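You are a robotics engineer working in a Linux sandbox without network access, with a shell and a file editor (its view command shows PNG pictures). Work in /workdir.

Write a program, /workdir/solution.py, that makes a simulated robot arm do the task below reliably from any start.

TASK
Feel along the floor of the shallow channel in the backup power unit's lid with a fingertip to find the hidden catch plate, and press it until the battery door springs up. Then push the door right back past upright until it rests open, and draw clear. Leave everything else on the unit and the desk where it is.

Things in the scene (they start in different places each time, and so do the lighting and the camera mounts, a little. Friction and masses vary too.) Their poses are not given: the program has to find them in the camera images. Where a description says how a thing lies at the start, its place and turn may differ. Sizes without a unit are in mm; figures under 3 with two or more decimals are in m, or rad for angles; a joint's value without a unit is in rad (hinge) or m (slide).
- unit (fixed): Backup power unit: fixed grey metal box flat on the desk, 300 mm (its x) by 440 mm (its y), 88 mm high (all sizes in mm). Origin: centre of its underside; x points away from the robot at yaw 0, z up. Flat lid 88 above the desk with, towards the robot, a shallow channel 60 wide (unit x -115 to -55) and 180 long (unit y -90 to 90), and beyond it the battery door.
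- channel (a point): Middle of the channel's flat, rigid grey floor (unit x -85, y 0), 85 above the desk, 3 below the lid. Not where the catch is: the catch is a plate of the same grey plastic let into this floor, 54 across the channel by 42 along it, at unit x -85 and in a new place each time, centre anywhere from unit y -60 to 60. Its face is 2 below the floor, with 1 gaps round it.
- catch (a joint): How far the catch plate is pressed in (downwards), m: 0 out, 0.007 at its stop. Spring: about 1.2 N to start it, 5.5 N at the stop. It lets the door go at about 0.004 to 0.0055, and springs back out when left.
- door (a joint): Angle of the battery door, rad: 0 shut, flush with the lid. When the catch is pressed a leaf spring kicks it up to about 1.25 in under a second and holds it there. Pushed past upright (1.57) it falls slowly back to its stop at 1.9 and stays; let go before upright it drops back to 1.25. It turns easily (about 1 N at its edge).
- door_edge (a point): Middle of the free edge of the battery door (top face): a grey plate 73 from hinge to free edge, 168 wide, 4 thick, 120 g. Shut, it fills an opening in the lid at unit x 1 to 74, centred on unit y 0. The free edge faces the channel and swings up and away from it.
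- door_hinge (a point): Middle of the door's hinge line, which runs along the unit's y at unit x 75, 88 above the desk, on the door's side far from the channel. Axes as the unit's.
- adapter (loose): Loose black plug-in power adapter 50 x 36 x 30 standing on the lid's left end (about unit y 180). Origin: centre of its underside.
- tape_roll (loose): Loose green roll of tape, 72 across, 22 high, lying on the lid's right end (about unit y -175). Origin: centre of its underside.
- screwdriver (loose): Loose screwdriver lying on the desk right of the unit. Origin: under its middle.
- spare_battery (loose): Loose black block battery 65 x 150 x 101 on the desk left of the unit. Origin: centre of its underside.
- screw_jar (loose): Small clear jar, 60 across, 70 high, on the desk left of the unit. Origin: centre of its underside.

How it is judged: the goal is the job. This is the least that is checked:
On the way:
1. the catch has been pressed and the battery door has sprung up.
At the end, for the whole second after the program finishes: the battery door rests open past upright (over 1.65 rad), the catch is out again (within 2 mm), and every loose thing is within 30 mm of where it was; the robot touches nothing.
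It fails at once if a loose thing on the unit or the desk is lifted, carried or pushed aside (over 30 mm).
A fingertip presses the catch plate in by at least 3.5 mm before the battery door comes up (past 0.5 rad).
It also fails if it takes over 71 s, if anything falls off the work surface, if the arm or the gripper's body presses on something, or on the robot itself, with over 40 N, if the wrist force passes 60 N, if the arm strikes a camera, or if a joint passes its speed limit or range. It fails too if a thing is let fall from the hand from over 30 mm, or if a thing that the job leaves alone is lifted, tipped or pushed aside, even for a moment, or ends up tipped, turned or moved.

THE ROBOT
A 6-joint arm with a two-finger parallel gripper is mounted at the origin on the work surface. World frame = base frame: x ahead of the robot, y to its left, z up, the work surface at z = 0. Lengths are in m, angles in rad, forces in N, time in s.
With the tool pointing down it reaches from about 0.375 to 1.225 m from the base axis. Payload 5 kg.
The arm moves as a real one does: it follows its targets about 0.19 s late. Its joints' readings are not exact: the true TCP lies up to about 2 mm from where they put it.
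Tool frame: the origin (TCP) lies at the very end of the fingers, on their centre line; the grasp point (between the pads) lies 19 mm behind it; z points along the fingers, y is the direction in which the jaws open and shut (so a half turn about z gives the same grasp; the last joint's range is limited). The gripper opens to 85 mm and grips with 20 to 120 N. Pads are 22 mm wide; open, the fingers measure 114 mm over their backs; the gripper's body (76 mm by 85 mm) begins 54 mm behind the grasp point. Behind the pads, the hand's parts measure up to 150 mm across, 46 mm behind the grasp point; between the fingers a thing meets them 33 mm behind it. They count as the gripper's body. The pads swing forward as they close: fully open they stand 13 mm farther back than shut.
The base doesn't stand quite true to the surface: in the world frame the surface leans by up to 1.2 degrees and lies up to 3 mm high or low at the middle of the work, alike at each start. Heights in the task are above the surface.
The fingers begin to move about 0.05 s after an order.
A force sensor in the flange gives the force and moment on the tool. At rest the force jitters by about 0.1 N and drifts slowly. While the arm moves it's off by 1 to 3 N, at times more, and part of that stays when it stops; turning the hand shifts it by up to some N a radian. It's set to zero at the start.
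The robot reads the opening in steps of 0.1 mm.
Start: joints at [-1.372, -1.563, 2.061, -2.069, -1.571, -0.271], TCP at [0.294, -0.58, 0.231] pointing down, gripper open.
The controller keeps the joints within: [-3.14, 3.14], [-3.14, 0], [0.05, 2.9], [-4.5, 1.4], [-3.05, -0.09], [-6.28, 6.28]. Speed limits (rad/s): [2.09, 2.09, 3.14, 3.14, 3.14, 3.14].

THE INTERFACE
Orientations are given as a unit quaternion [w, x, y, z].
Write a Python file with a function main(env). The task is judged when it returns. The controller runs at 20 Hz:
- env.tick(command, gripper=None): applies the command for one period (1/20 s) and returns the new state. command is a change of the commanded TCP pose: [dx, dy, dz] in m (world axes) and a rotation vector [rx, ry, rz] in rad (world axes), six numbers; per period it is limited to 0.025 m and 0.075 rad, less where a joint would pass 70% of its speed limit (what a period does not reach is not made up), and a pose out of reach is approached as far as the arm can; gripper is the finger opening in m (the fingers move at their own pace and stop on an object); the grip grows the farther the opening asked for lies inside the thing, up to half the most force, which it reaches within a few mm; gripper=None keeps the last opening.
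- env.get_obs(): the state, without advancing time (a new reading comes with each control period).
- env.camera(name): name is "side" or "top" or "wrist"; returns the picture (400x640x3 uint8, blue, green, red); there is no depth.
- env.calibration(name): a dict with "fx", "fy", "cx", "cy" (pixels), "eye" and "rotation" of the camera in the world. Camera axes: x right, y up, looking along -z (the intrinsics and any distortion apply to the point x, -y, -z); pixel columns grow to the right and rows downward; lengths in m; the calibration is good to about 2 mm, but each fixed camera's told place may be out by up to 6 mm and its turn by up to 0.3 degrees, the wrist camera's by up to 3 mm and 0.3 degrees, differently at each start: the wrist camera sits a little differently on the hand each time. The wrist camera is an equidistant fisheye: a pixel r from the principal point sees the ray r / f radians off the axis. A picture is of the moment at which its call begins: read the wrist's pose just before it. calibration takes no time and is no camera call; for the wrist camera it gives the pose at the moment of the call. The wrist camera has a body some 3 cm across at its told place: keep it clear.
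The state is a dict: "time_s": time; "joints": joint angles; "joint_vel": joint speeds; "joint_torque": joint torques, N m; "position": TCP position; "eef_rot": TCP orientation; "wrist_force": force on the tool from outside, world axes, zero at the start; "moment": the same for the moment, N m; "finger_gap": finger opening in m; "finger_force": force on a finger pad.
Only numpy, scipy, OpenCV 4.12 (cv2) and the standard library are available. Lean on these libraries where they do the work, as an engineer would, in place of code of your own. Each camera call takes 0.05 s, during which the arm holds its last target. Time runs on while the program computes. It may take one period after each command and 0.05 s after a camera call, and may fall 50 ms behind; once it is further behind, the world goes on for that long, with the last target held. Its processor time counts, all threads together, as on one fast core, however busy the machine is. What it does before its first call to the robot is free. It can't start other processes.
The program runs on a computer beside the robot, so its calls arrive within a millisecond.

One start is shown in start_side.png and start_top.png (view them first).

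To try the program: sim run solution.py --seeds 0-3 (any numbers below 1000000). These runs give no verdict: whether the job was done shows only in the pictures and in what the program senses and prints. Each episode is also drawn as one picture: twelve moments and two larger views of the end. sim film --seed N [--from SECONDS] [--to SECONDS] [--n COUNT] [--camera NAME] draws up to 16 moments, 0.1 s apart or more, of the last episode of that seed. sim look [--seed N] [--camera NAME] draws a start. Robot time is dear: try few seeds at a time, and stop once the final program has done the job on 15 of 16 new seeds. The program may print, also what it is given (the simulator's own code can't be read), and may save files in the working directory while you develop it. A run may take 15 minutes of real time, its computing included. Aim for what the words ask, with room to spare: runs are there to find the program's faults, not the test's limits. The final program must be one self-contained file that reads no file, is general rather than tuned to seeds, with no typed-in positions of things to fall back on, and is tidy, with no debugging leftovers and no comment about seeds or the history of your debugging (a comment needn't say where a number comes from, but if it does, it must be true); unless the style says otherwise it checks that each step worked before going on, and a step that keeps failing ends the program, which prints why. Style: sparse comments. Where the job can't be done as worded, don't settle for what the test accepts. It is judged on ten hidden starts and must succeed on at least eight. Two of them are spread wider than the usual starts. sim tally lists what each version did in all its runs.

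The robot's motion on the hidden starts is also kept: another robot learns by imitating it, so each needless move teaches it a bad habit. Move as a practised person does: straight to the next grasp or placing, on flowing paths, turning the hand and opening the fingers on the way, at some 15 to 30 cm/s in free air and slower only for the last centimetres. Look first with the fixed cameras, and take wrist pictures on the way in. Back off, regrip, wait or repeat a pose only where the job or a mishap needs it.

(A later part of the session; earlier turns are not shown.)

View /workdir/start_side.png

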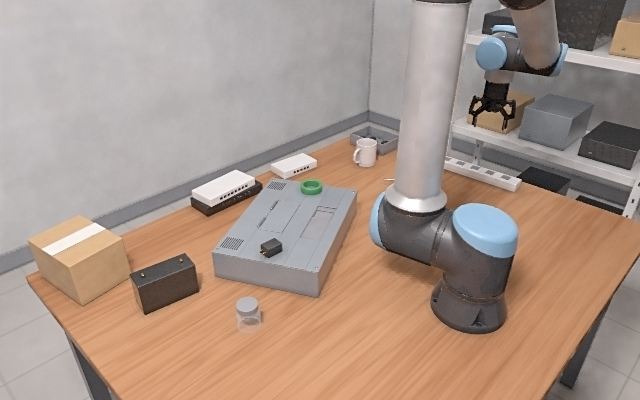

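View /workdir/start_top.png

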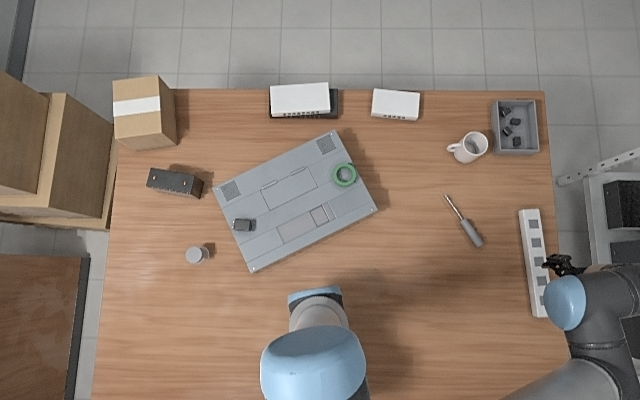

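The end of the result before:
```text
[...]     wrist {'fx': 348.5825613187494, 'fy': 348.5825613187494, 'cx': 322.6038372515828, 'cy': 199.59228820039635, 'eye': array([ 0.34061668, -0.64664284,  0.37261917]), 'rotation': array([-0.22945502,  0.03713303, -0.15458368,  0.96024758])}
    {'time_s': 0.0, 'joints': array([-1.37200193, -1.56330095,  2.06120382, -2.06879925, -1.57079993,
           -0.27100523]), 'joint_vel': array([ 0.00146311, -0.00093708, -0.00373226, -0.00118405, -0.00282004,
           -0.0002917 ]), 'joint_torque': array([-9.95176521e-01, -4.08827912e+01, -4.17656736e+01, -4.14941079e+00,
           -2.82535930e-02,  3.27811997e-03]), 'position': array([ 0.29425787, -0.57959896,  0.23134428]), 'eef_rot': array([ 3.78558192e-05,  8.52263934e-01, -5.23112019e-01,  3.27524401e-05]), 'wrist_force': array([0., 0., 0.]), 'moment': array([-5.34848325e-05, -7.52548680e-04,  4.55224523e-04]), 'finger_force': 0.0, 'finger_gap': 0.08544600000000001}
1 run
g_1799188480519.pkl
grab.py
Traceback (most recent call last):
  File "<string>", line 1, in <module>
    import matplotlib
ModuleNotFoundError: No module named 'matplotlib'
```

```bash
cd /workdir; python3 -c "
import cv2,numpy as np
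a=[cv2.imread(f'pics/look_{i}.png') for i in range(1,8)]
print([x.shape for x in a])
a.append(a[0]*0)
cv2.imwrite('dev/m.png',np.vstack([np.hstack(a[i:i+2]) for i in range(0,8,2)]))
im=cv2.imread('start_top.png')[110:290,195:395]
cv2.imwrite('dev/z.png',cv2.resize(im,None,fx=5,fy=5,interpolation=cv2.INTER_CUBIC))
"
```

View /workdir/dev/m.png

View /workdir/dev/z.png

```text
[(400, 640, 3), (400, 640, 3), (400, 640, 3), (400, 640, 3), (400, 640, 3), (400, 640, 3), (400, 640, 3)]
```

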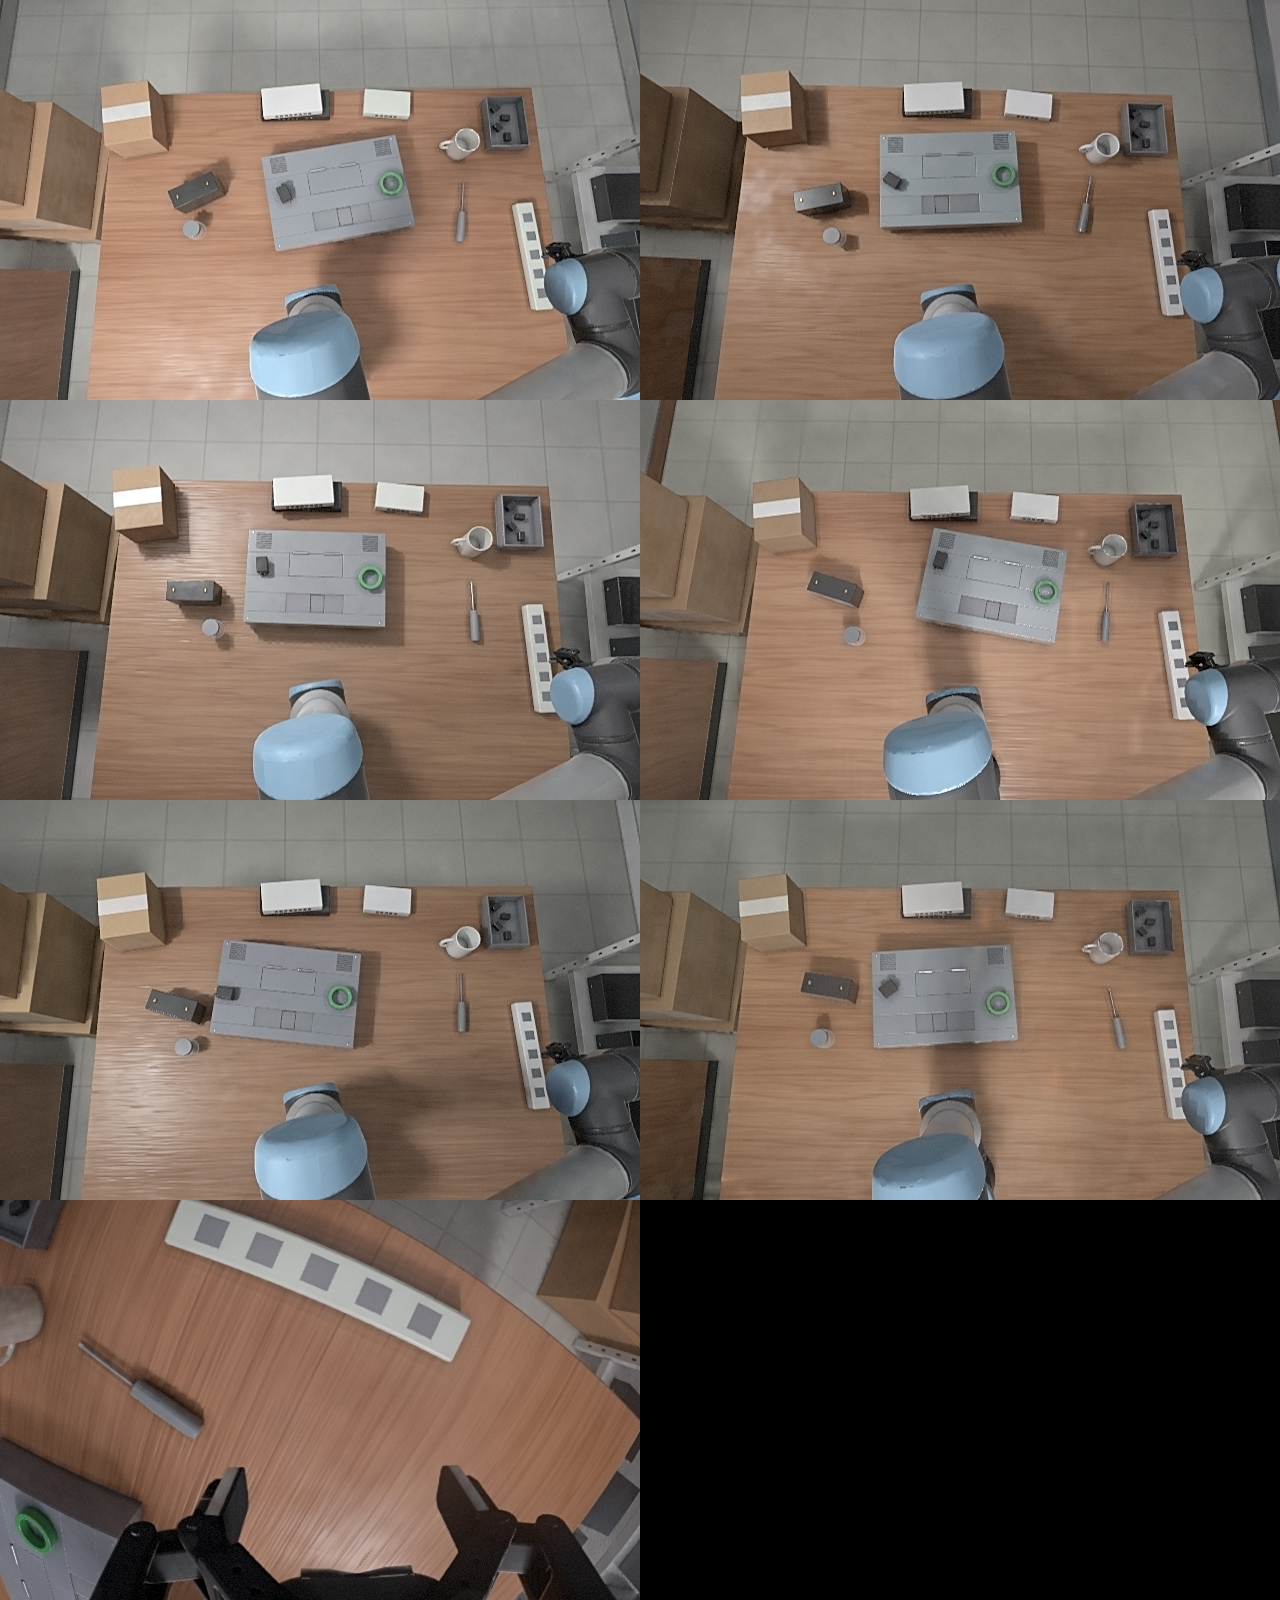

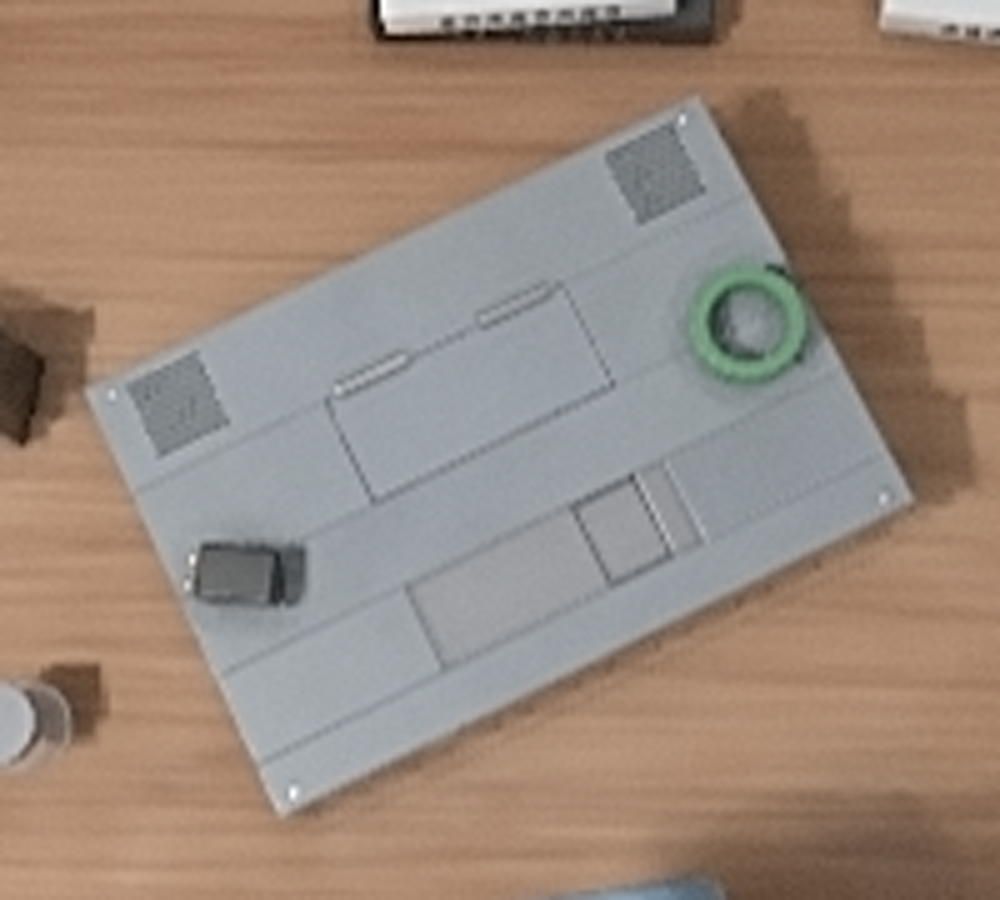

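```bash
cd /workdir; for s in $(seq 7 24); do sim look --seed $s --camera top >/dev/null; done
cat > dev/base.py <<'E'
import cv2
import numpy as np
from scipy.interpolate import BPoly
from scipy.ndimage import gaussian_filter1d, map_coordinates
from scipy.optimize import least_squares
from scipy.spatial.transform import Rotation

DT = 0.05
UP = np.array([0.0, 0.0, 1.0])
LID_Z, HALF_X, HALF_Y = 0.088, 0.150, 0.220

def rotation(q):
    return Rotation.from_quat(np.roll(q, -1))

class Unit:
    def __init__(self, x, y, z, yaw):
        self.pose = np.array([x, y, z, yaw])
        self.rot = Rotation.from_euler("z", yaw)
    def world(self, points):
        return self.rot.apply(points) + self.pose[:3]
    def local(self, points):
        return self.rot.inv().apply(points - self.pose[:3])

class View:
    def __init__(self, env, name):
        self.cal = env.calibration(name)
        self.image = env.camera(name)
        self.fisheye = name == "wrist"
    def project(self, points):
        c = self.cal
        p = (points - c["eye"]) @ rotation(c["rotation"]).as_matrix() * [1, -1, -1]
        if self.fisheye:
            r = np.hypot(p[..., 0], p[..., 1]) + 1e-9
            scale = np.arctan2(r, p[..., 2]) / r
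        else:
            scale = 1 / p[..., 2]
        return p[..., :2] * scale[..., None] * [c["fx"], c["fy"]] + [c["cx"], c["cy"]]
    def sample(self, grid):
        return cv2.remap(self.image, self.project(grid).astype(np.float32), None, cv2.INTER_LINEAR)

def find_unit(top):
    cell = 0.005
    xs, ys = np.arange(0.1, 1.1, cell), np.arange(-0.65, 0.65, cell)
    grid = np.stack(np.meshgrid(xs, ys, [LID_Z], indexing="ij"), -1)[:, :, 0]
    hsv = cv2.cvtColor(top.sample(grid), cv2.COLOR_BGR2HSV)
    grey = ((hsv[..., 1] < 45) & (hsv[..., 2] > 60)).astype(np.float32)
    u, v = np.mgrid[-60:61, -60:61] * cell
    best = (0.0, None)
    for yaw in np.radians(np.arange(-75, 76, 2.5)):
        c, s = np.cos(yaw), np.sin(yaw)
        out = np.maximum(abs(c * u + s * v) - HALF_X, abs(c * v - s * u) - HALF_Y)
        lid, rim = out < 0, (out >= 0) & (out < 0.025)
        fit = cv2.filter2D(grey, -1, (lid / lid.sum() - rim / rim.sum()).astype(np.float32))
        _, score, _, (j, i) = cv2.minMaxLoc(fit)
        if score > best[0]:
            best = (score, Unit(xs[i], ys[j], 0.0, yaw))
    return best
E
cat > dev/t1.py <<'E'
from base import *
import pickle,glob,time
d=pickle.load(open(glob.glob('g_*.pkl')[0],'rb'))
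class E:
    def __init__(s,c,i): s.c,s.i=c,i
    def calibration(s,n): return s.c
    def camera(s,n): return s.i
T=[]
for i in list(range(1,7))+list(range(8,26)):
    v=View(E(d['top'][0],cv2.imread(f'../pics/look_{i}.png')),'top')
    t=time.process_time();s,u=find_unit(v);print(i,round(s,2),u.pose.round(3),round(time.process_time()-t,2))
    p=v.project(u.world([[a*HALF_X,b*HALF_Y,LID_Z] for a,b in((1,1),(1,-1),(-1,-1),(-1,1))]))
    im=v.image.copy();cv2.polylines(im,[p.round().astype(np.int32)],True,(0,0,255));T.append(im[90:310,190:450])
cv2.imwrite('m.png',np.vstack([np.hstack(T[i:i+6]) for i in range(0,24,6)]))
E
cd dev; python3 t1.py
```

View /workdir/dev/m.png

```text
1 0.93 [ 0.555 -0.035  0.     0.175] 0.3
2 0.92 [0.6   0.045 0.    0.044] 0.3
3 0.92 [ 0.6    0.03   0.    -0.044] 0.3
4 0.92 [ 0.58  -0.08   0.    -0.218] 0.26
5 0.92 [ 0.555  0.12   0.    -0.131] 0.3
6 0.93 [0.545 0.065 0.    0.044] 0.3
8 0.83 [ 0.505  0.005  0.    -0.611] 0.3
9 0.92 [0.53  0.07  0.    0.262] 0.3
10 0.93 [0.58  0.03  0.    0.044] 0.27
11 0.93 [ 0.53  -0.12   0.    -0.611] 0.3
12 0.92 [ 0.535  0.02   0.    -0.524] 0.3
13 0.92 [ 0.615 -0.045  0.    -0.044] 0.3
14 0.89 [0.495 0.155 0.    0.262] 0.27
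15 0.8 [ 0.57   0.035  0.    -0.044] 0.3
16 0.95 [ 0.575  0.12   0.    -0.436] 0.3
17 0.93 [ 0.6   -0.15   0.     0.087] 0.3
18 0.83 [ 0.61  -0.145  0.    -0.087] 0.3
19 0.92 [ 0.565  0.1    0.    -0.218] 0.29
20 0.94 [ 0.48   0.145  0.    -0.044] 0.3
21 0.89 [ 0.615  0.065  0.    -0.131] 0.3
22 0.88 [ 0.55  -0.045  0.    -0.611] 0.3
23 0.86 [ 0.565 -0.135  0.     0.131] 0.29
24 0.9 [ 0.635  0.095  0.    -0.087] 0.29
25 0.92 [0.515 0.05  0.    0.   ] 0.3
```

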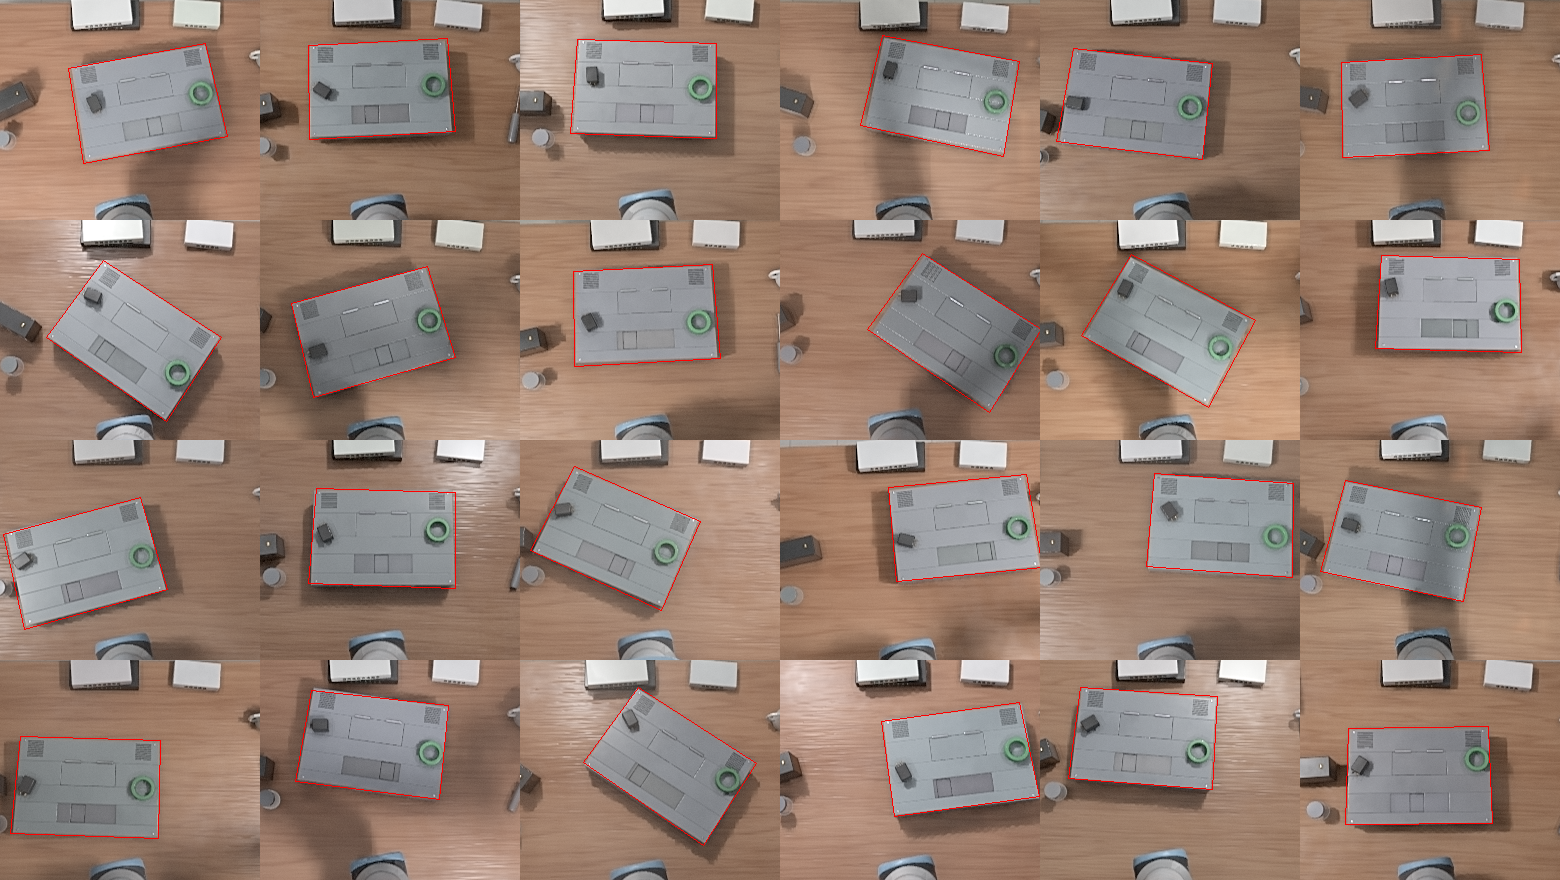

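```bash
cd /workdir/dev; cat base.py > exp1.py; cat >> exp1.py <<'E'
import pickle
LOG=[];PICS=[]
class Arm:
    def __init__(s, env):
        s.env=env; s.obs=env.get_obs(); s.pos=s.obs['position'].copy(); s.rot=rotation(s.obs['eef_rot']); s.speed=0.
    def step(s,pos,rot=None):
        rot=s.rot if rot is None else rot
        s.obs=s.env.tick(np.r_[pos-s.pos,(rot*s.rot.inv()).as_rotvec()],0.0)
        s.speed=np.linalg.norm(pos-s.pos)/DT
        s.pos,s.rot=pos.copy(),rot
        LOG.append((s.pos,s.obs))
    def snap(s,names=('wrist',)):
        for n in names:
            v=View(s.env,n);PICS.append((n,v.cal,v.image,s.obs))
    def glide(s,pts,top,end=0.,rot=None,every=0):
        path=BPoly(np.array([s.pos,*pts])[:,None],[0,1])(np.linspace(0,1,200))
        arc=np.r_[0,np.cumsum(np.linalg.norm(np.diff(path,axis=0),axis=1))]
        r0=s.rot;turn=np.zeros(3) if rot is None else (rot*r0.inv()).as_rotvec()
        d=0;k=0
        while d<arc[-1]:
            v=min(top,s.speed+0.5*DT,np.sqrt(end**2+2*.35*(arc[-1]-d)))
            d=min(arc[-1],d+max(v,.005)*DT);u=min(1,d/arc[-1]/.75)
            s.step(np.array([np.interp(d,arc,c) for c in path.T]),Rotation.from_rotvec(turn*u*u*(3-2*u))*r0)
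            k+=1
            if every and k%every==0 and arc[-1]-d<.36: s.snap()
def main(env):
  try:
    a=Arm(env);a.snap(('top','side'))
    sc,u=find_unit(View(env,'top'));print(sc,u.pose)
    R=u.rot*Rotation.from_euler('x',np.pi)
    a.glide(u.world([[-.085,-.06,.27],[-.085,-.06,.22],[-.085,-.06,.10]]),.25,0,R,5)
    for i in range(8):a.step(a.pos)
    a.snap(('wrist','side','top'))
    for i in range(4):a.step(a.pos-UP*.0005)
    f0=a.obs['wrist_force'].copy()
    F=lambda:(a.obs['wrist_force']-f0)[2]
    for i in range(60):
        a.step(a.pos-UP*.0004)
        if F()>2.5:break
    for i in range(10):a.step(a.pos)
    for i in range(20):a.step(a.pos+UP*np.clip((F()-5)*.00001,-.0002,.0002))
    for i in range(130):
        a.step(a.pos+u.rot.apply([0,.001 if F()>1.5 else .0002,0])+UP*np.clip((F()-7)*.00001,-.0002,.0002))
        if np.linalg.norm(a.obs['wrist_force']-f0)>25:break
    a.snap(('wrist','side','top'))
    a.glide([a.pos+UP*.06],.15)
    a.snap(('wrist','side','top'))
  finally:
    pickle.dump((u.pose,LOG,PICS),open('/workdir/dev/e1.pkl','wb'))
E
cd ..; sim run dev/exp1.py --seeds 2-2; cd dev; cat > show.py <<'E'
from base import *
import pickle,sys
pose,L,P=pickle.load(open(sys.argv[1],'rb'));u=Unit(*pose)
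np.set_printoptions(suppress=True,linewidth=200,precision=2,floatmode='fixed')
for i,(c,o) in enumerate(L):
    if i%int(sys.argv[2])==0: print('%.2f'%o['time_s'],u.local(c)*1e3,u.local(o['position'])*1e3,u.rot.inv().apply(o['wrist_force']))
I=[p[2] for p in P]
while len(I)%3:I.append(I[0]*0)
cv2.imwrite('m.png',np.vstack([np.hstack(I[i:i+3]) for i in range(0,len(I),3)]))
E
python3 show.py e1.pkl 1
```

View /workdir/dev/m.png

```text
seed 2: stopped at 7.09 s: the force at the wrist passed 60 N (7.09 s, 0.1 s of it while the program computed)
  peaks (forces smoothed over 0.04 s; joint_speed as a share of its limit): {'wrist_N': 61.72, 'joint_speed': 0.23}
  printed:
    0.8709627985954285 [0.605      0.05       0.         0.04363323]
seed 2 drawn, picture: /workdir/pics/film_2_2.png
1 run
0.30 [-337.39 -614.31  231.42] [-337.90 -615.44  231.34] [ 0.07 -0.24  0.00]
0.35 [-336.36 -612.04  231.58] [-337.81 -615.29  231.36] [-0.13 -0.54 -0.08]
0.40 [-334.80 -608.63  231.81] [-337.59 -614.76  231.39] [-0.12 -0.54 -0.01]
0.45 [-332.74 -604.09  232.13] [-337.05 -613.58  231.47] [-0.00 -0.59 -0.24]
0.50 [-330.15 -598.41  232.51] [-336.14 -611.57  231.60] [-0.45 -0.99 -0.04]
0.55 [-327.05 -591.60  232.97] [-334.79 -608.63  231.81] [-0.24 -0.87  0.49]
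0.60 [-323.43 -583.65  233.50] [-332.97 -604.68  232.08] [-0.45 -0.79 -0.45]
0.65 [-319.29 -574.57  234.09] [-330.65 -599.64  232.43] [-0.76 -0.31 -0.08]
0.70 [-314.64 -564.35  234.75] [-327.83 -593.49  232.79] [ 0.58 -0.44  0.05]
0.75 [-309.47 -552.99  235.46] [-324.48 -586.33  233.35] [ 0.05 -1.61 -0.52]
0.80 [-304.30 -541.63  236.16] [-320.61 -578.02  233.94] [-0.69 -0.89  0.96]
0.85 [-299.12 -530.27  236.83] [-316.28 -568.71  234.58] [-0.25 -0.74  0.05]
0.90 [-293.95 -518.91  237.49] [-311.63 -558.67  235.25] [ 0.13 -1.29  0.25]
0.95 [-288.78 -507.55  238.12] [-306.75 -548.14  235.94] [-0.19 -0.19  0.52]
1.00 [-283.60 -496.19  238.73] [-301.75 -537.29  236.61] [-0.13  0.21  0.82]
1.05 [-278.43 -484.82  239.33] [-296.67 -526.24  237.27] [ 0.28 -0.84  0.19]
1.10 [-273.26 -473.46  239.89] [-291.54 -515.08  237.92] [ 0.14 -0.54  0.24]
1.15 [-268.08 -462.09  240.43] [-286.39 -503.83  238.54] [-0.30 -0.94  1.29]
1.20 [-262.91 -450.72  240.94] [-281.22 -492.54  239.14] [-0.95 -0.01 -0.24]
1.25 [-257.73 -439.36  241.43] [-276.05 -481.22  239.71] [ 0.04 -0.41 -0.68]
1.30 [-252.55 -427.99  241.88] [-270.87 -469.88  240.25] [ 0.06 -1.35 -0.36]
1.35 [-247.38 -416.62  242.30] [-265.68 -458.53  240.77] [-0.90 -0.23 -1.21]
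1.40 [-242.20 -405.25  242.69] [-260.50 -447.18  241.26] [ 0.88 -0.95 -1.41]
1.45 [-237.02 -393.88  243.03] [-255.31 -435.82  241.72] [ 0.21  0.28 -1.21]
1.50 [-231.84 -382.50  243.34] [-250.12 -424.46  242.14] [ 0.77 -0.63 -0.94]
1.55 [-226.66 -371.13  243.61] [-244.94 -413.09  242.53] [ 0.47  0.58 -0.80]
1.60 [-221.48 -359.75  243.83] [-239.75 -401.74  242.91] [ 0.43  1.26 -0.38]
1.65 [-216.31 -348.38  244.00] [-234.55 -390.40  243.26] [-0.06  0.45 -0.07]
1.70 [-211.13 -337.00  244.12] [-229.38 -379.01  243.50] [ 0.18 -0.11 -0.67]
1.75 [-205.95 -325.63  244.18] [-224.20 -367.63  243.72] [ 0.07 -0.71 -0.55]
1.80 [-200.77 -314.25  244.17] [-219.01 -356.27  243.89] [-0.18  0.43 -0.20]
1.85 [-195.59 -302.88  244.11] [-213.83 -344.90  244.03] [ 0.36  0.74 -0.64]
1.90 [-190.41 -291.50  243.96] [-208.65 -333.54  244.11] [-0.47  0.39  1.63]
1.95 [-185.23 -280.13  243.73] [-203.46 -322.17  244.13] [-1.35  0.91 -0.29]
2.00 [-180.05 -268.75  243.42] [-198.28 -310.81  244.08] [-1.15  1.84 -0.42]
2.10 [-174.87 -257.38  243.00] [-188.68 -289.43  243.80] [ 0.68  1.72 -0.57]
2.15 [-169.70 -246.02  242.48] [-184.79 -280.69  243.64] [-0.45  0.25 -0.29]
2.20 [-164.52 -234.66  241.83] [-180.72 -271.74  243.40] [-0.65  1.29 -0.61]
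2.25 [-159.36 -223.30  241.04] [-176.34 -262.14  243.05] [-1.37  0.14  0.26]
2.30 [-154.19 -211.96  240.10] [-171.67 -251.99  242.59] [0.63 0.59 0.18]
2.40 [-149.03 -200.63  238.98] [-162.59 -231.91  241.40] [-0.48  2.11  0.37]
2.45 [-143.88 -189.32  237.65] [-158.82 -223.47  240.81] [-0.57  0.80 -0.30]
2.50 [-138.74 -178.03  236.08] [-154.81 -214.71  240.10] [-0.44  0.39 -0.15]
2.55 [-133.62 -166.78  234.23] [-150.47 -205.28  239.17] [-1.14  0.47  0.57]
2.60 [-128.52 -155.58  232.06] [-145.84 -195.26  237.95] [0.04 0.60 0.65]
2.70 [-123.45 -144.45  229.48] [-136.86 -175.40  235.13] [-0.20  1.35  0.09]
2.75 [-118.43 -133.42  226.42] [-133.12 -167.05  233.75] [-0.11  1.97 -0.67]
2.80 [-113.48 -122.54  222.77] [-129.16 -158.43  232.07] [-0.97  0.71 -0.85]
2.85 [-108.63 -111.89  218.37] [-124.89 -149.20  229.92] [-1.05  1.35  0.01]
2.90 [-103.94 -101.61  213.04] [-120.38 -139.47  227.21] [-1.02  1.99 -0.19]
3.00 [-99.52 -91.89 206.55] [-111.82 -120.48  220.43] [0.29 1.41 0.49]
3.05 [-95.50 -83.06 198.70] [-108.32 -112.65  217.06] [-0.32  0.10  0.86]
3.10 [-92.06 -75.51 189.36] [-104.69 -104.90  212.91] [0.11 1.42 0.37]
3.15 [-89.37 -69.60 178.70] [-101.00  -97.07  207.48] [0.81 0.93 1.66]
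3.20 [-87.54 -65.58 167.73] [-97.43 -89.48 200.63] [-0.49  1.21  1.26]
3.30 [-86.41 -63.10 157.15] [-91.94 -76.85 184.47] [ 0.35  1.15 -0.16]
3.35 [-85.75 -61.64 147.26] [-90.14 -72.49 177.18] [0.90 0.98 1.02]
3.40 [-85.37 -60.82 138.21] [-88.52 -69.14 169.56] [0.28 1.68 0.71]
3.45 [-85.17 -60.38 130.04] [-87.28 -66.50 161.32] [-0.27  2.32  0.41]
3.50 [-85.07 -60.16 122.80] [-86.42 -64.51 152.79] [0.06 1.37 0.47]
3.60 [-85.03 -60.06 116.48] [-85.61 -61.98 137.09] [-0.11  1.26 -0.22]
3.65 [-85.01 -60.02 111.11] [-85.39 -61.28 131.11] [-0.12  0.80 -0.21]
3.70 [-85.00 -60.00 106.70] [-85.13 -60.87 125.60] [-0.07  0.87  0.47]
3.75 [-85.00 -60.00 103.28] [-85.00 -60.58 120.28] [-0.70  1.65  0.69]
3.80 [-85.00 -60.00 100.88] [-85.00 -60.37 115.30] [0.13 1.82 0.87]
3.90 [-85.00 -60.00 100.00] [-85.07 -60.12 107.41] [-0.18  1.42 -0.01]
3.95 [-85.00 -60.00 100.00] [-85.09 -60.06 104.94] [0.16 1.50 0.22]
4.00 [-85.00 -60.00 100.00] [-85.09 -60.02 103.12] [ 0.38  1.65 -0.11]
4.05 [-85.00 -60.00 100.00] [-85.09 -60.00 101.92] [ 0.64  0.66 -0.20]
4.10 [-85.00 -60.00 100.00] [-85.07 -60.00 101.17] [0.39 0.83 0.04]
4.15 [-85.00 -60.00 100.00] [-85.06 -60.00 100.71] [-0.01  1.14  0.34]
4.20 [-85.00 -60.00 100.00] [-85.04 -60.00 100.43] [-0.17  1.04  0.53]
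4.25 [-85.00 -60.00 100.00] [-85.03 -60.00 100.26] [0.01 1.13 0.30]
4.30 [-85.00 -60.00 100.00] [-85.02 -60.00 100.16] [0.29 0.87 0.48]
4.50 [-85.00 -60.00  99.50] [-85.00 -60.00 100.02] [0.44 1.48 0.77]
4.55 [-85.00 -60.00  99.00] [-84.99 -60.00  99.96] [0.54 1.18 0.72]
4.60 [-85.00 -60.00  98.50] [-84.98 -60.01  99.78] [0.42 1.21 0.87]
4.65 [-85.00 -60.00  98.00] [-84.98 -60.01  99.49] [0.62 0.96 0.68]
4.70 [-85.00 -60.00  97.60] [-84.99 -60.00  99.13] [0.23 0.96 0.93]
4.75 [-85.00 -60.00  97.20] [-84.99 -60.00  98.72] [0.33 1.31 0.50]
4.80 [-85.00 -60.00  96.80] [-84.99 -60.00  98.31] [0.57 1.29 0.42]
4.85 [-85.00 -60.00  96.40] [-85.00 -60.00  97.90] [0.67 1.34 0.20]
4.90 [-85.00 -60.00  96.00] [-85.00 -60.00  97.49] [0.31 1.21 0.28]
4.95 [-85.00 -60.00  95.60] [-85.00 -60.00  97.08] [0.20 1.37 0.28]
5.00 [-85.00 -60.00  95.20] [-85.00 -60.01  96.68] [ 0.25  1.42 -0.06]
5.05 [-85.00 -60.00  94.80] [-85.00 -60.00  96.27] [0.01 1.38 0.30]
5.10 [-85.00 -60.00  94.40] [-85.00 -60.00  95.88] [ 0.55  1.07 -0.06]
5.15 [-85.00 -60.00  94.00] [-85.00 -60.00  95.48] [0.04 1.03 0.16]
5.20 [-85.00 -60.00  93.60] [-85.00 -60.00  95.07] [ 0.20  1.53 -0.04]
5.25 [-85.00 -60.00  93.20] [-85.00 -60.00  94.67] [0.10 1.33 0.40]
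5.30 [-85.00 -60.00  92.80] [-85.00 -60.00  94.27] [-0.06  1.49  0.08]
5.35 [-85.00 -60.00  92.40] [-85.00 -60.00  93.87] [-0.17  1.40  0.48]
5.40 [-85.00 -60.00  92.00] [-85.00 -60.00  93.47] [-0.29  1.49  0.46]
5.45 [-85.00 -60.00  91.60] [-85.00 -60.00  93.07] [-0.06  1.21  0.36]
5.50 [-85.00 -60.00  91.20] [-85.00 -60.00  92.67] [-0.59  1.26  0.33]
5.55 [-85.00 -60.00  90.80] [-85.00 -60.00  92.27] [-0.39  1.18  0.32]
5.60 [-85.00 -60.00  90.40] [-85.00 -60.00  91.87] [-0.26  1.64  0.36]
5.65 [-85.00 -60.00  90.00] [-85.00 -60.00  91.47] [-0.21  1.56  0.09]
5.70 [-85.00 -60.00  89.60] [-85.00 -60.00  91.07] [0.01 1.23 0.75]
5.75 [-85.00 -60.00  89.20] [-85.00 -60.00  90.67] [-0.13  0.84  0.46]
5.80 [-85.00 -60.00  88.80] [-85.00 -60.00  90.27] [-0.06  1.10  0.63]
5.85 [-85.00 -60.00  88.40] [-85.00 -60.00  89.87] [-0.35  0.86  0.65]
5.90 [-85.00 -60.00  88.00] [-85.00 -60.00  89.47] [-0.28  1.33  0.60]
5.95 [-85.00 -60.00  87.60] [-85.00 -60.00  89.07] [-0.47  1.48  0.42]
6.00 [-85.00 -60.00  87.20] [-85.00 -60.00  88.67] [-0.17  1.38  0.37]
6.05 [-85.00 -60.00  86.80] [-85.00 -60.00  88.27] [-0.68  1.58  0.67]
6.10 [-85.00 -60.00  86.40] [-85.00 -60.00  87.87] [-0.09  1.67  0.33]
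6.15 [-85.00 -60.00  86.00] [-85.00 -60.00  87.47] [-0.07  1.78  0.37]
6.20 [-85.00 -60.00  85.60] [-85.00 -60.00  87.07] [0.38 1.57 0.22]
6.25 [-85.00 -60.00  85.20] [-85.00 -60.00  86.67] [0.22 1.00 0.22]
6.30 [-85.00 -60.00  84.80] [-85.00 -60.00  86.27] [ 0.60  0.96 -0.01]
6.35 [-85.00 -60.00  84.40] [-85.00 -60.00  85.87] [0.21 1.42 0.30]
6.40 [-85.00 -60.00  84.00] [-85.00 -60.00  85.47] [-0.16  0.90  0.12]
6.45 [-85.00 -60.00  83.60] [-85.00 -60.00  85.07] [0.04 1.09 0.44]
6.50 [-85.00 -60.00  83.20] [-85.00 -60.00  84.67] [-0.34  0.85 -0.21]
6.55 [-85.00 -60.00  82.80] [-85.00 -60.00  84.27] [0.08 1.09 0.02]
6.60 [-85.00 -60.00  82.40] [-85.00 -60.00  83.87] [-0.59  0.79 -0.07]
6.65 [-85.00 -60.00  82.00] [-85.00 -60.00  83.47] [-0.26  1.08 -0.17]
6.70 [-85.00 -60.00  81.60] [-85.00 -60.00  83.07] [ 0.11  1.16 -0.04]
6.75 [-85.00 -60.00  81.20] [-85.00 -60.00  82.67] [ 0.30  1.36 -0.00]
6.80 [-85.00 -60.00  80.80] [-85.00 -60.00  82.27] [ 0.49  1.25 -0.19]
6.85 [-85.00 -60.00  80.40] [-85.00 -60.00  81.87] [0.33 1.00 0.41]
6.90 [-85.00 -60.00  80.00] [-85.00 -60.00  81.48] [0.08 1.33 0.24]
6.95 [-85.00 -60.00  79.60] [-84.92 -60.03  81.20] [-11.28   4.94  21.40]
7.00 [-85.00 -60.00  79.60] [-84.86 -60.07  81.07] [-22.45   8.24  40.31]
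7.05 [-85.00 -60.00  79.60] [-84.82 -60.10  81.00] [-30.38  10.00  53.00]
```

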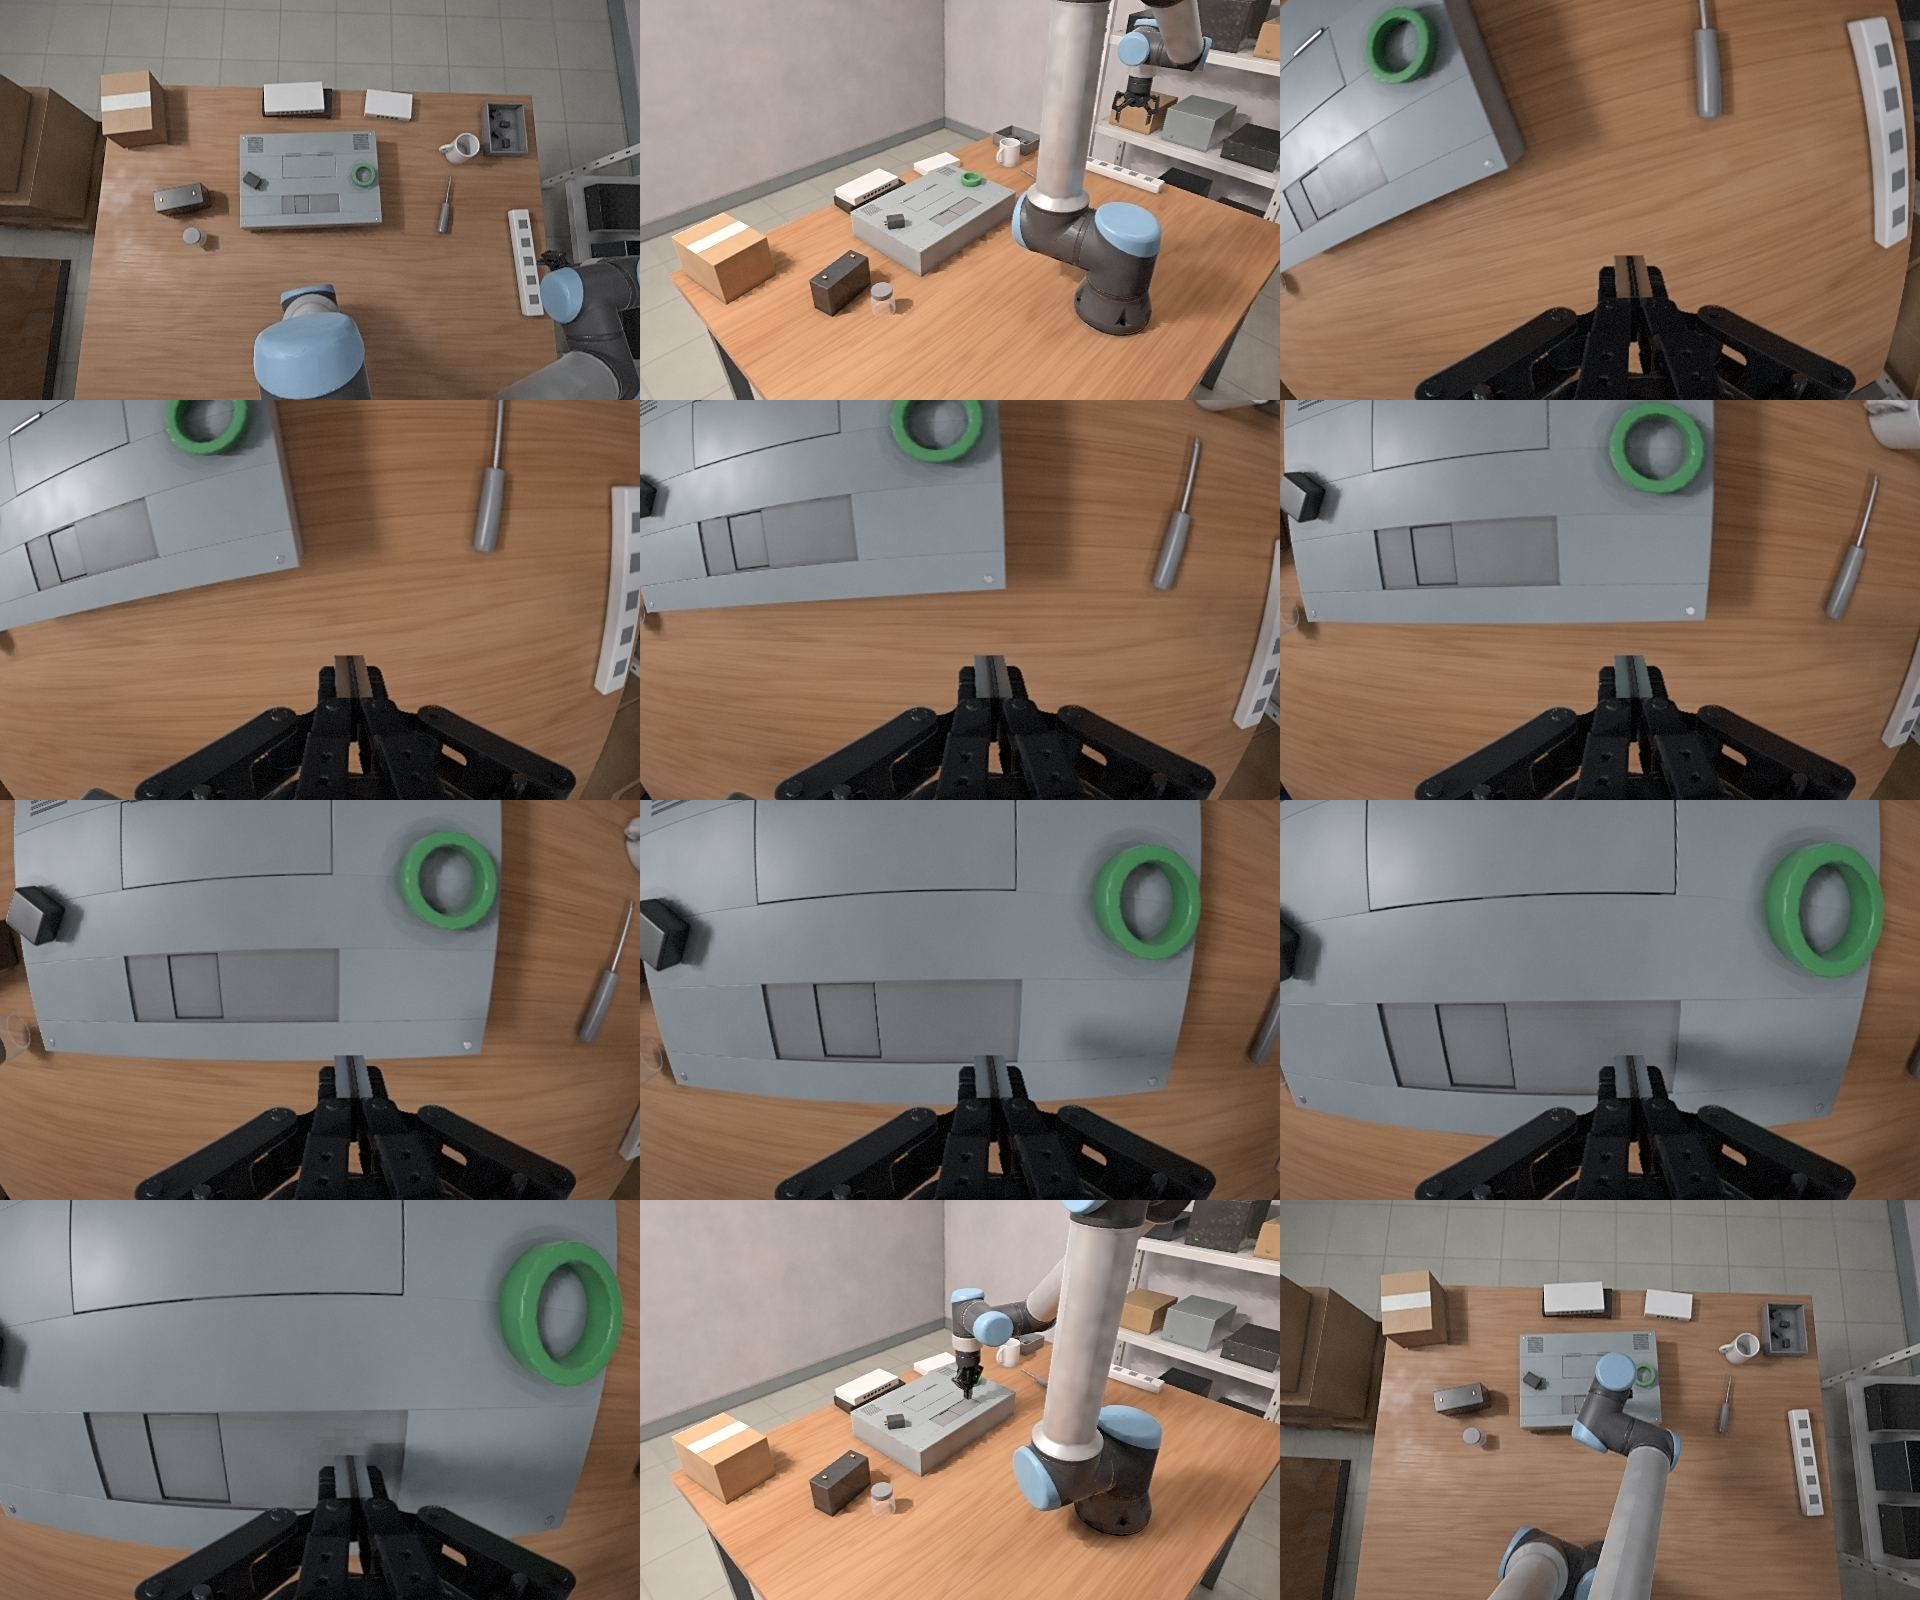

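```bash
cd /workdir/dev; cat > t2.py <<'E'
from base import *
from scipy.optimize import minimize
import pickle,time
np.set_printoptions(suppress=True,linewidth=200,precision=3)
pose,L,P=pickle.load(open('e1.pkl','rb'));u=Unit(*pose)
k=np.array([round(o['time_s']/DT) for c,o in L]);C=np.array([c for c,o in L]);X=np.array([o['position'] for c,o in L])
for na,nb in((1,2),(1,3),(2,2),(2,3),(1,4)):
  A=[];b=[]
  for i in range(4,len(L)-3):
    n=max(na,nb-1)
    if k[i]-k[i-n]==n:
        for ax in range(3):
            r=X[i-1,ax]
            A.append([X[i-j,ax]-r for j in range(2,na+1)]+[C[i-j,ax]-r for j in range(nb)]);b.append(X[i,ax]-r)
  A=np.array(A);b=np.array(b);w=np.linalg.lstsq(A,b,rcond=None)[0];print(na,nb,w,np.std(A@w-b)*1e3)
class E:
    def __init__(s,c,i): s.c,s.i=c,i
    def calibration(s,n): return s.c
    def camera(s,n): return s.i
def outline(x0,x1,h,z):
    c=np.array([[x0,-h,z],[x0,h,z],[x1,h,z],[x1,-h,z]])
    return np.concatenate(np.linspace(c,np.roll(c,1,0),25))
M=np.vstack([outline(-.15,.15,.22,.088),outline(-.115,-.055,.09,.088),outline(.0005,.075,.0845,.088)])
def edges(im):
    g=cv2.GaussianBlur(im,(0,0),1).astype(np.float32)
    m=np.sqrt((cv2.Sobel(g,-1,1,0)**2+cv2.Sobel(g,-1,0,1)**2).mean(2))
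    return m**2/(m**2+25**2)
T=[]
for n,c,im,o in P:
    if n!='wrist':continue
    v=View(E(c,im),n);e=edges(im);res=[]
    for tr in range(8):
      t=time.process_time()
      p=pose+(np.random.uniform(-1,1,4)*[.01,.01,0,.03] if tr else 0)
      uv=v.project(Unit(*p).world(M));m=M[((uv>15)&(uv<[625,385])).all(1)]
      for sg,free in((8,[0,1,3]),(2,[0,1,2,3])):
        b=cv2.GaussianBlur(e,(0,0),sg);B=np.diag([.001,.001,.001,.005])[free]
        f=lambda d:-map_coordinates(b,v.project(Unit(*(p+d@B)).world(m)).T[::-1],order=1).mean()
        r=minimize(f,np.zeros(len(free)),method='Nelder-Mead',options=dict(initial_simplex=np.eye(len(free)+1,len(free))*sg/2,xatol=.2,fatol=1e-3))
        p=p+r.x@B
      res.append(p)
    print(u.local(o['position']),res[0]*1e3,np.ptp(res,axis=0)*1e3,r.fun,time.process_time()-t)
    im=im.copy()
    for q in v.project(Unit(*p).world(M)):cv2.circle(im,tuple(q.round().astype(int)),1,(0,0,255),-1)
    T.append(im)
T.append(cv2.cvtColor((edges(P[5][2])*255).astype(np.uint8),cv2.COLOR_GRAY2BGR))
cv2.imwrite('m.png',np.vstack([np.hstack(T[i:i+3]) for i in range(0,9,3)]))
E
python3 t2.py
```

View /workdir/dev/m.png

```text
1 2 [-0.164  0.479] 0.1291157629080292
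1 3 [0.001 0.063 0.287] 0.09953796159122275
2 2 [-0.459  0.02   0.122] 0.056475653518108286
2 3 [-0.468  0.009  0.149 -0.022] 0.05643932044622819
1 4 [ 0.13  -0.318  0.658 -0.119] 0.09614025432703281
[-0.198 -0.311  0.244] [597.834  48.558  -3.882  54.718] [0.154 0.633 0.997 2.103] -0.7111432552337646 0.029067095999999903
[-0.172 -0.252  0.243] [598.286  48.872  -5.223  54.39 ] [0.125 0.086 0.285 0.358] -0.7664535641670227 0.02888900799999994
[-0.146 -0.195  0.238] [598.469  49.317  -4.954  55.341] [0.079 0.076 0.305 1.347] -0.7461841106414795 0.02445472500000001
[-0.12  -0.139  0.227] [598.477  49.6    -5.12   55.647] [0.148 0.19  0.37  1.223] -0.7318435311317444 0.027245848000000183
[-0.097 -0.089  0.201] [598.189  49.867  -5.271  56.154] [0.135 0.183 0.494 1.08 ] -0.7080662250518799 0.02835674499999996
[-0.086 -0.065  0.153] [597.709  49.585  -5.47   54.813] [0.067 0.269 0.271 2.117] -0.7087146043777466 0.027203695999999944
[-0.085 -0.06   0.115] [597.677  49.57   -5.114  54.881] [0.135 0.316 0.352 3.097] -0.6778776049613953 0.023809861999999793
[-0.085 -0.06   0.1  ] [597.631  49.575  -4.795  54.891] [0.167 0.245 0.32  1.876] -0.6551395654678345 0.025087163999999884
```

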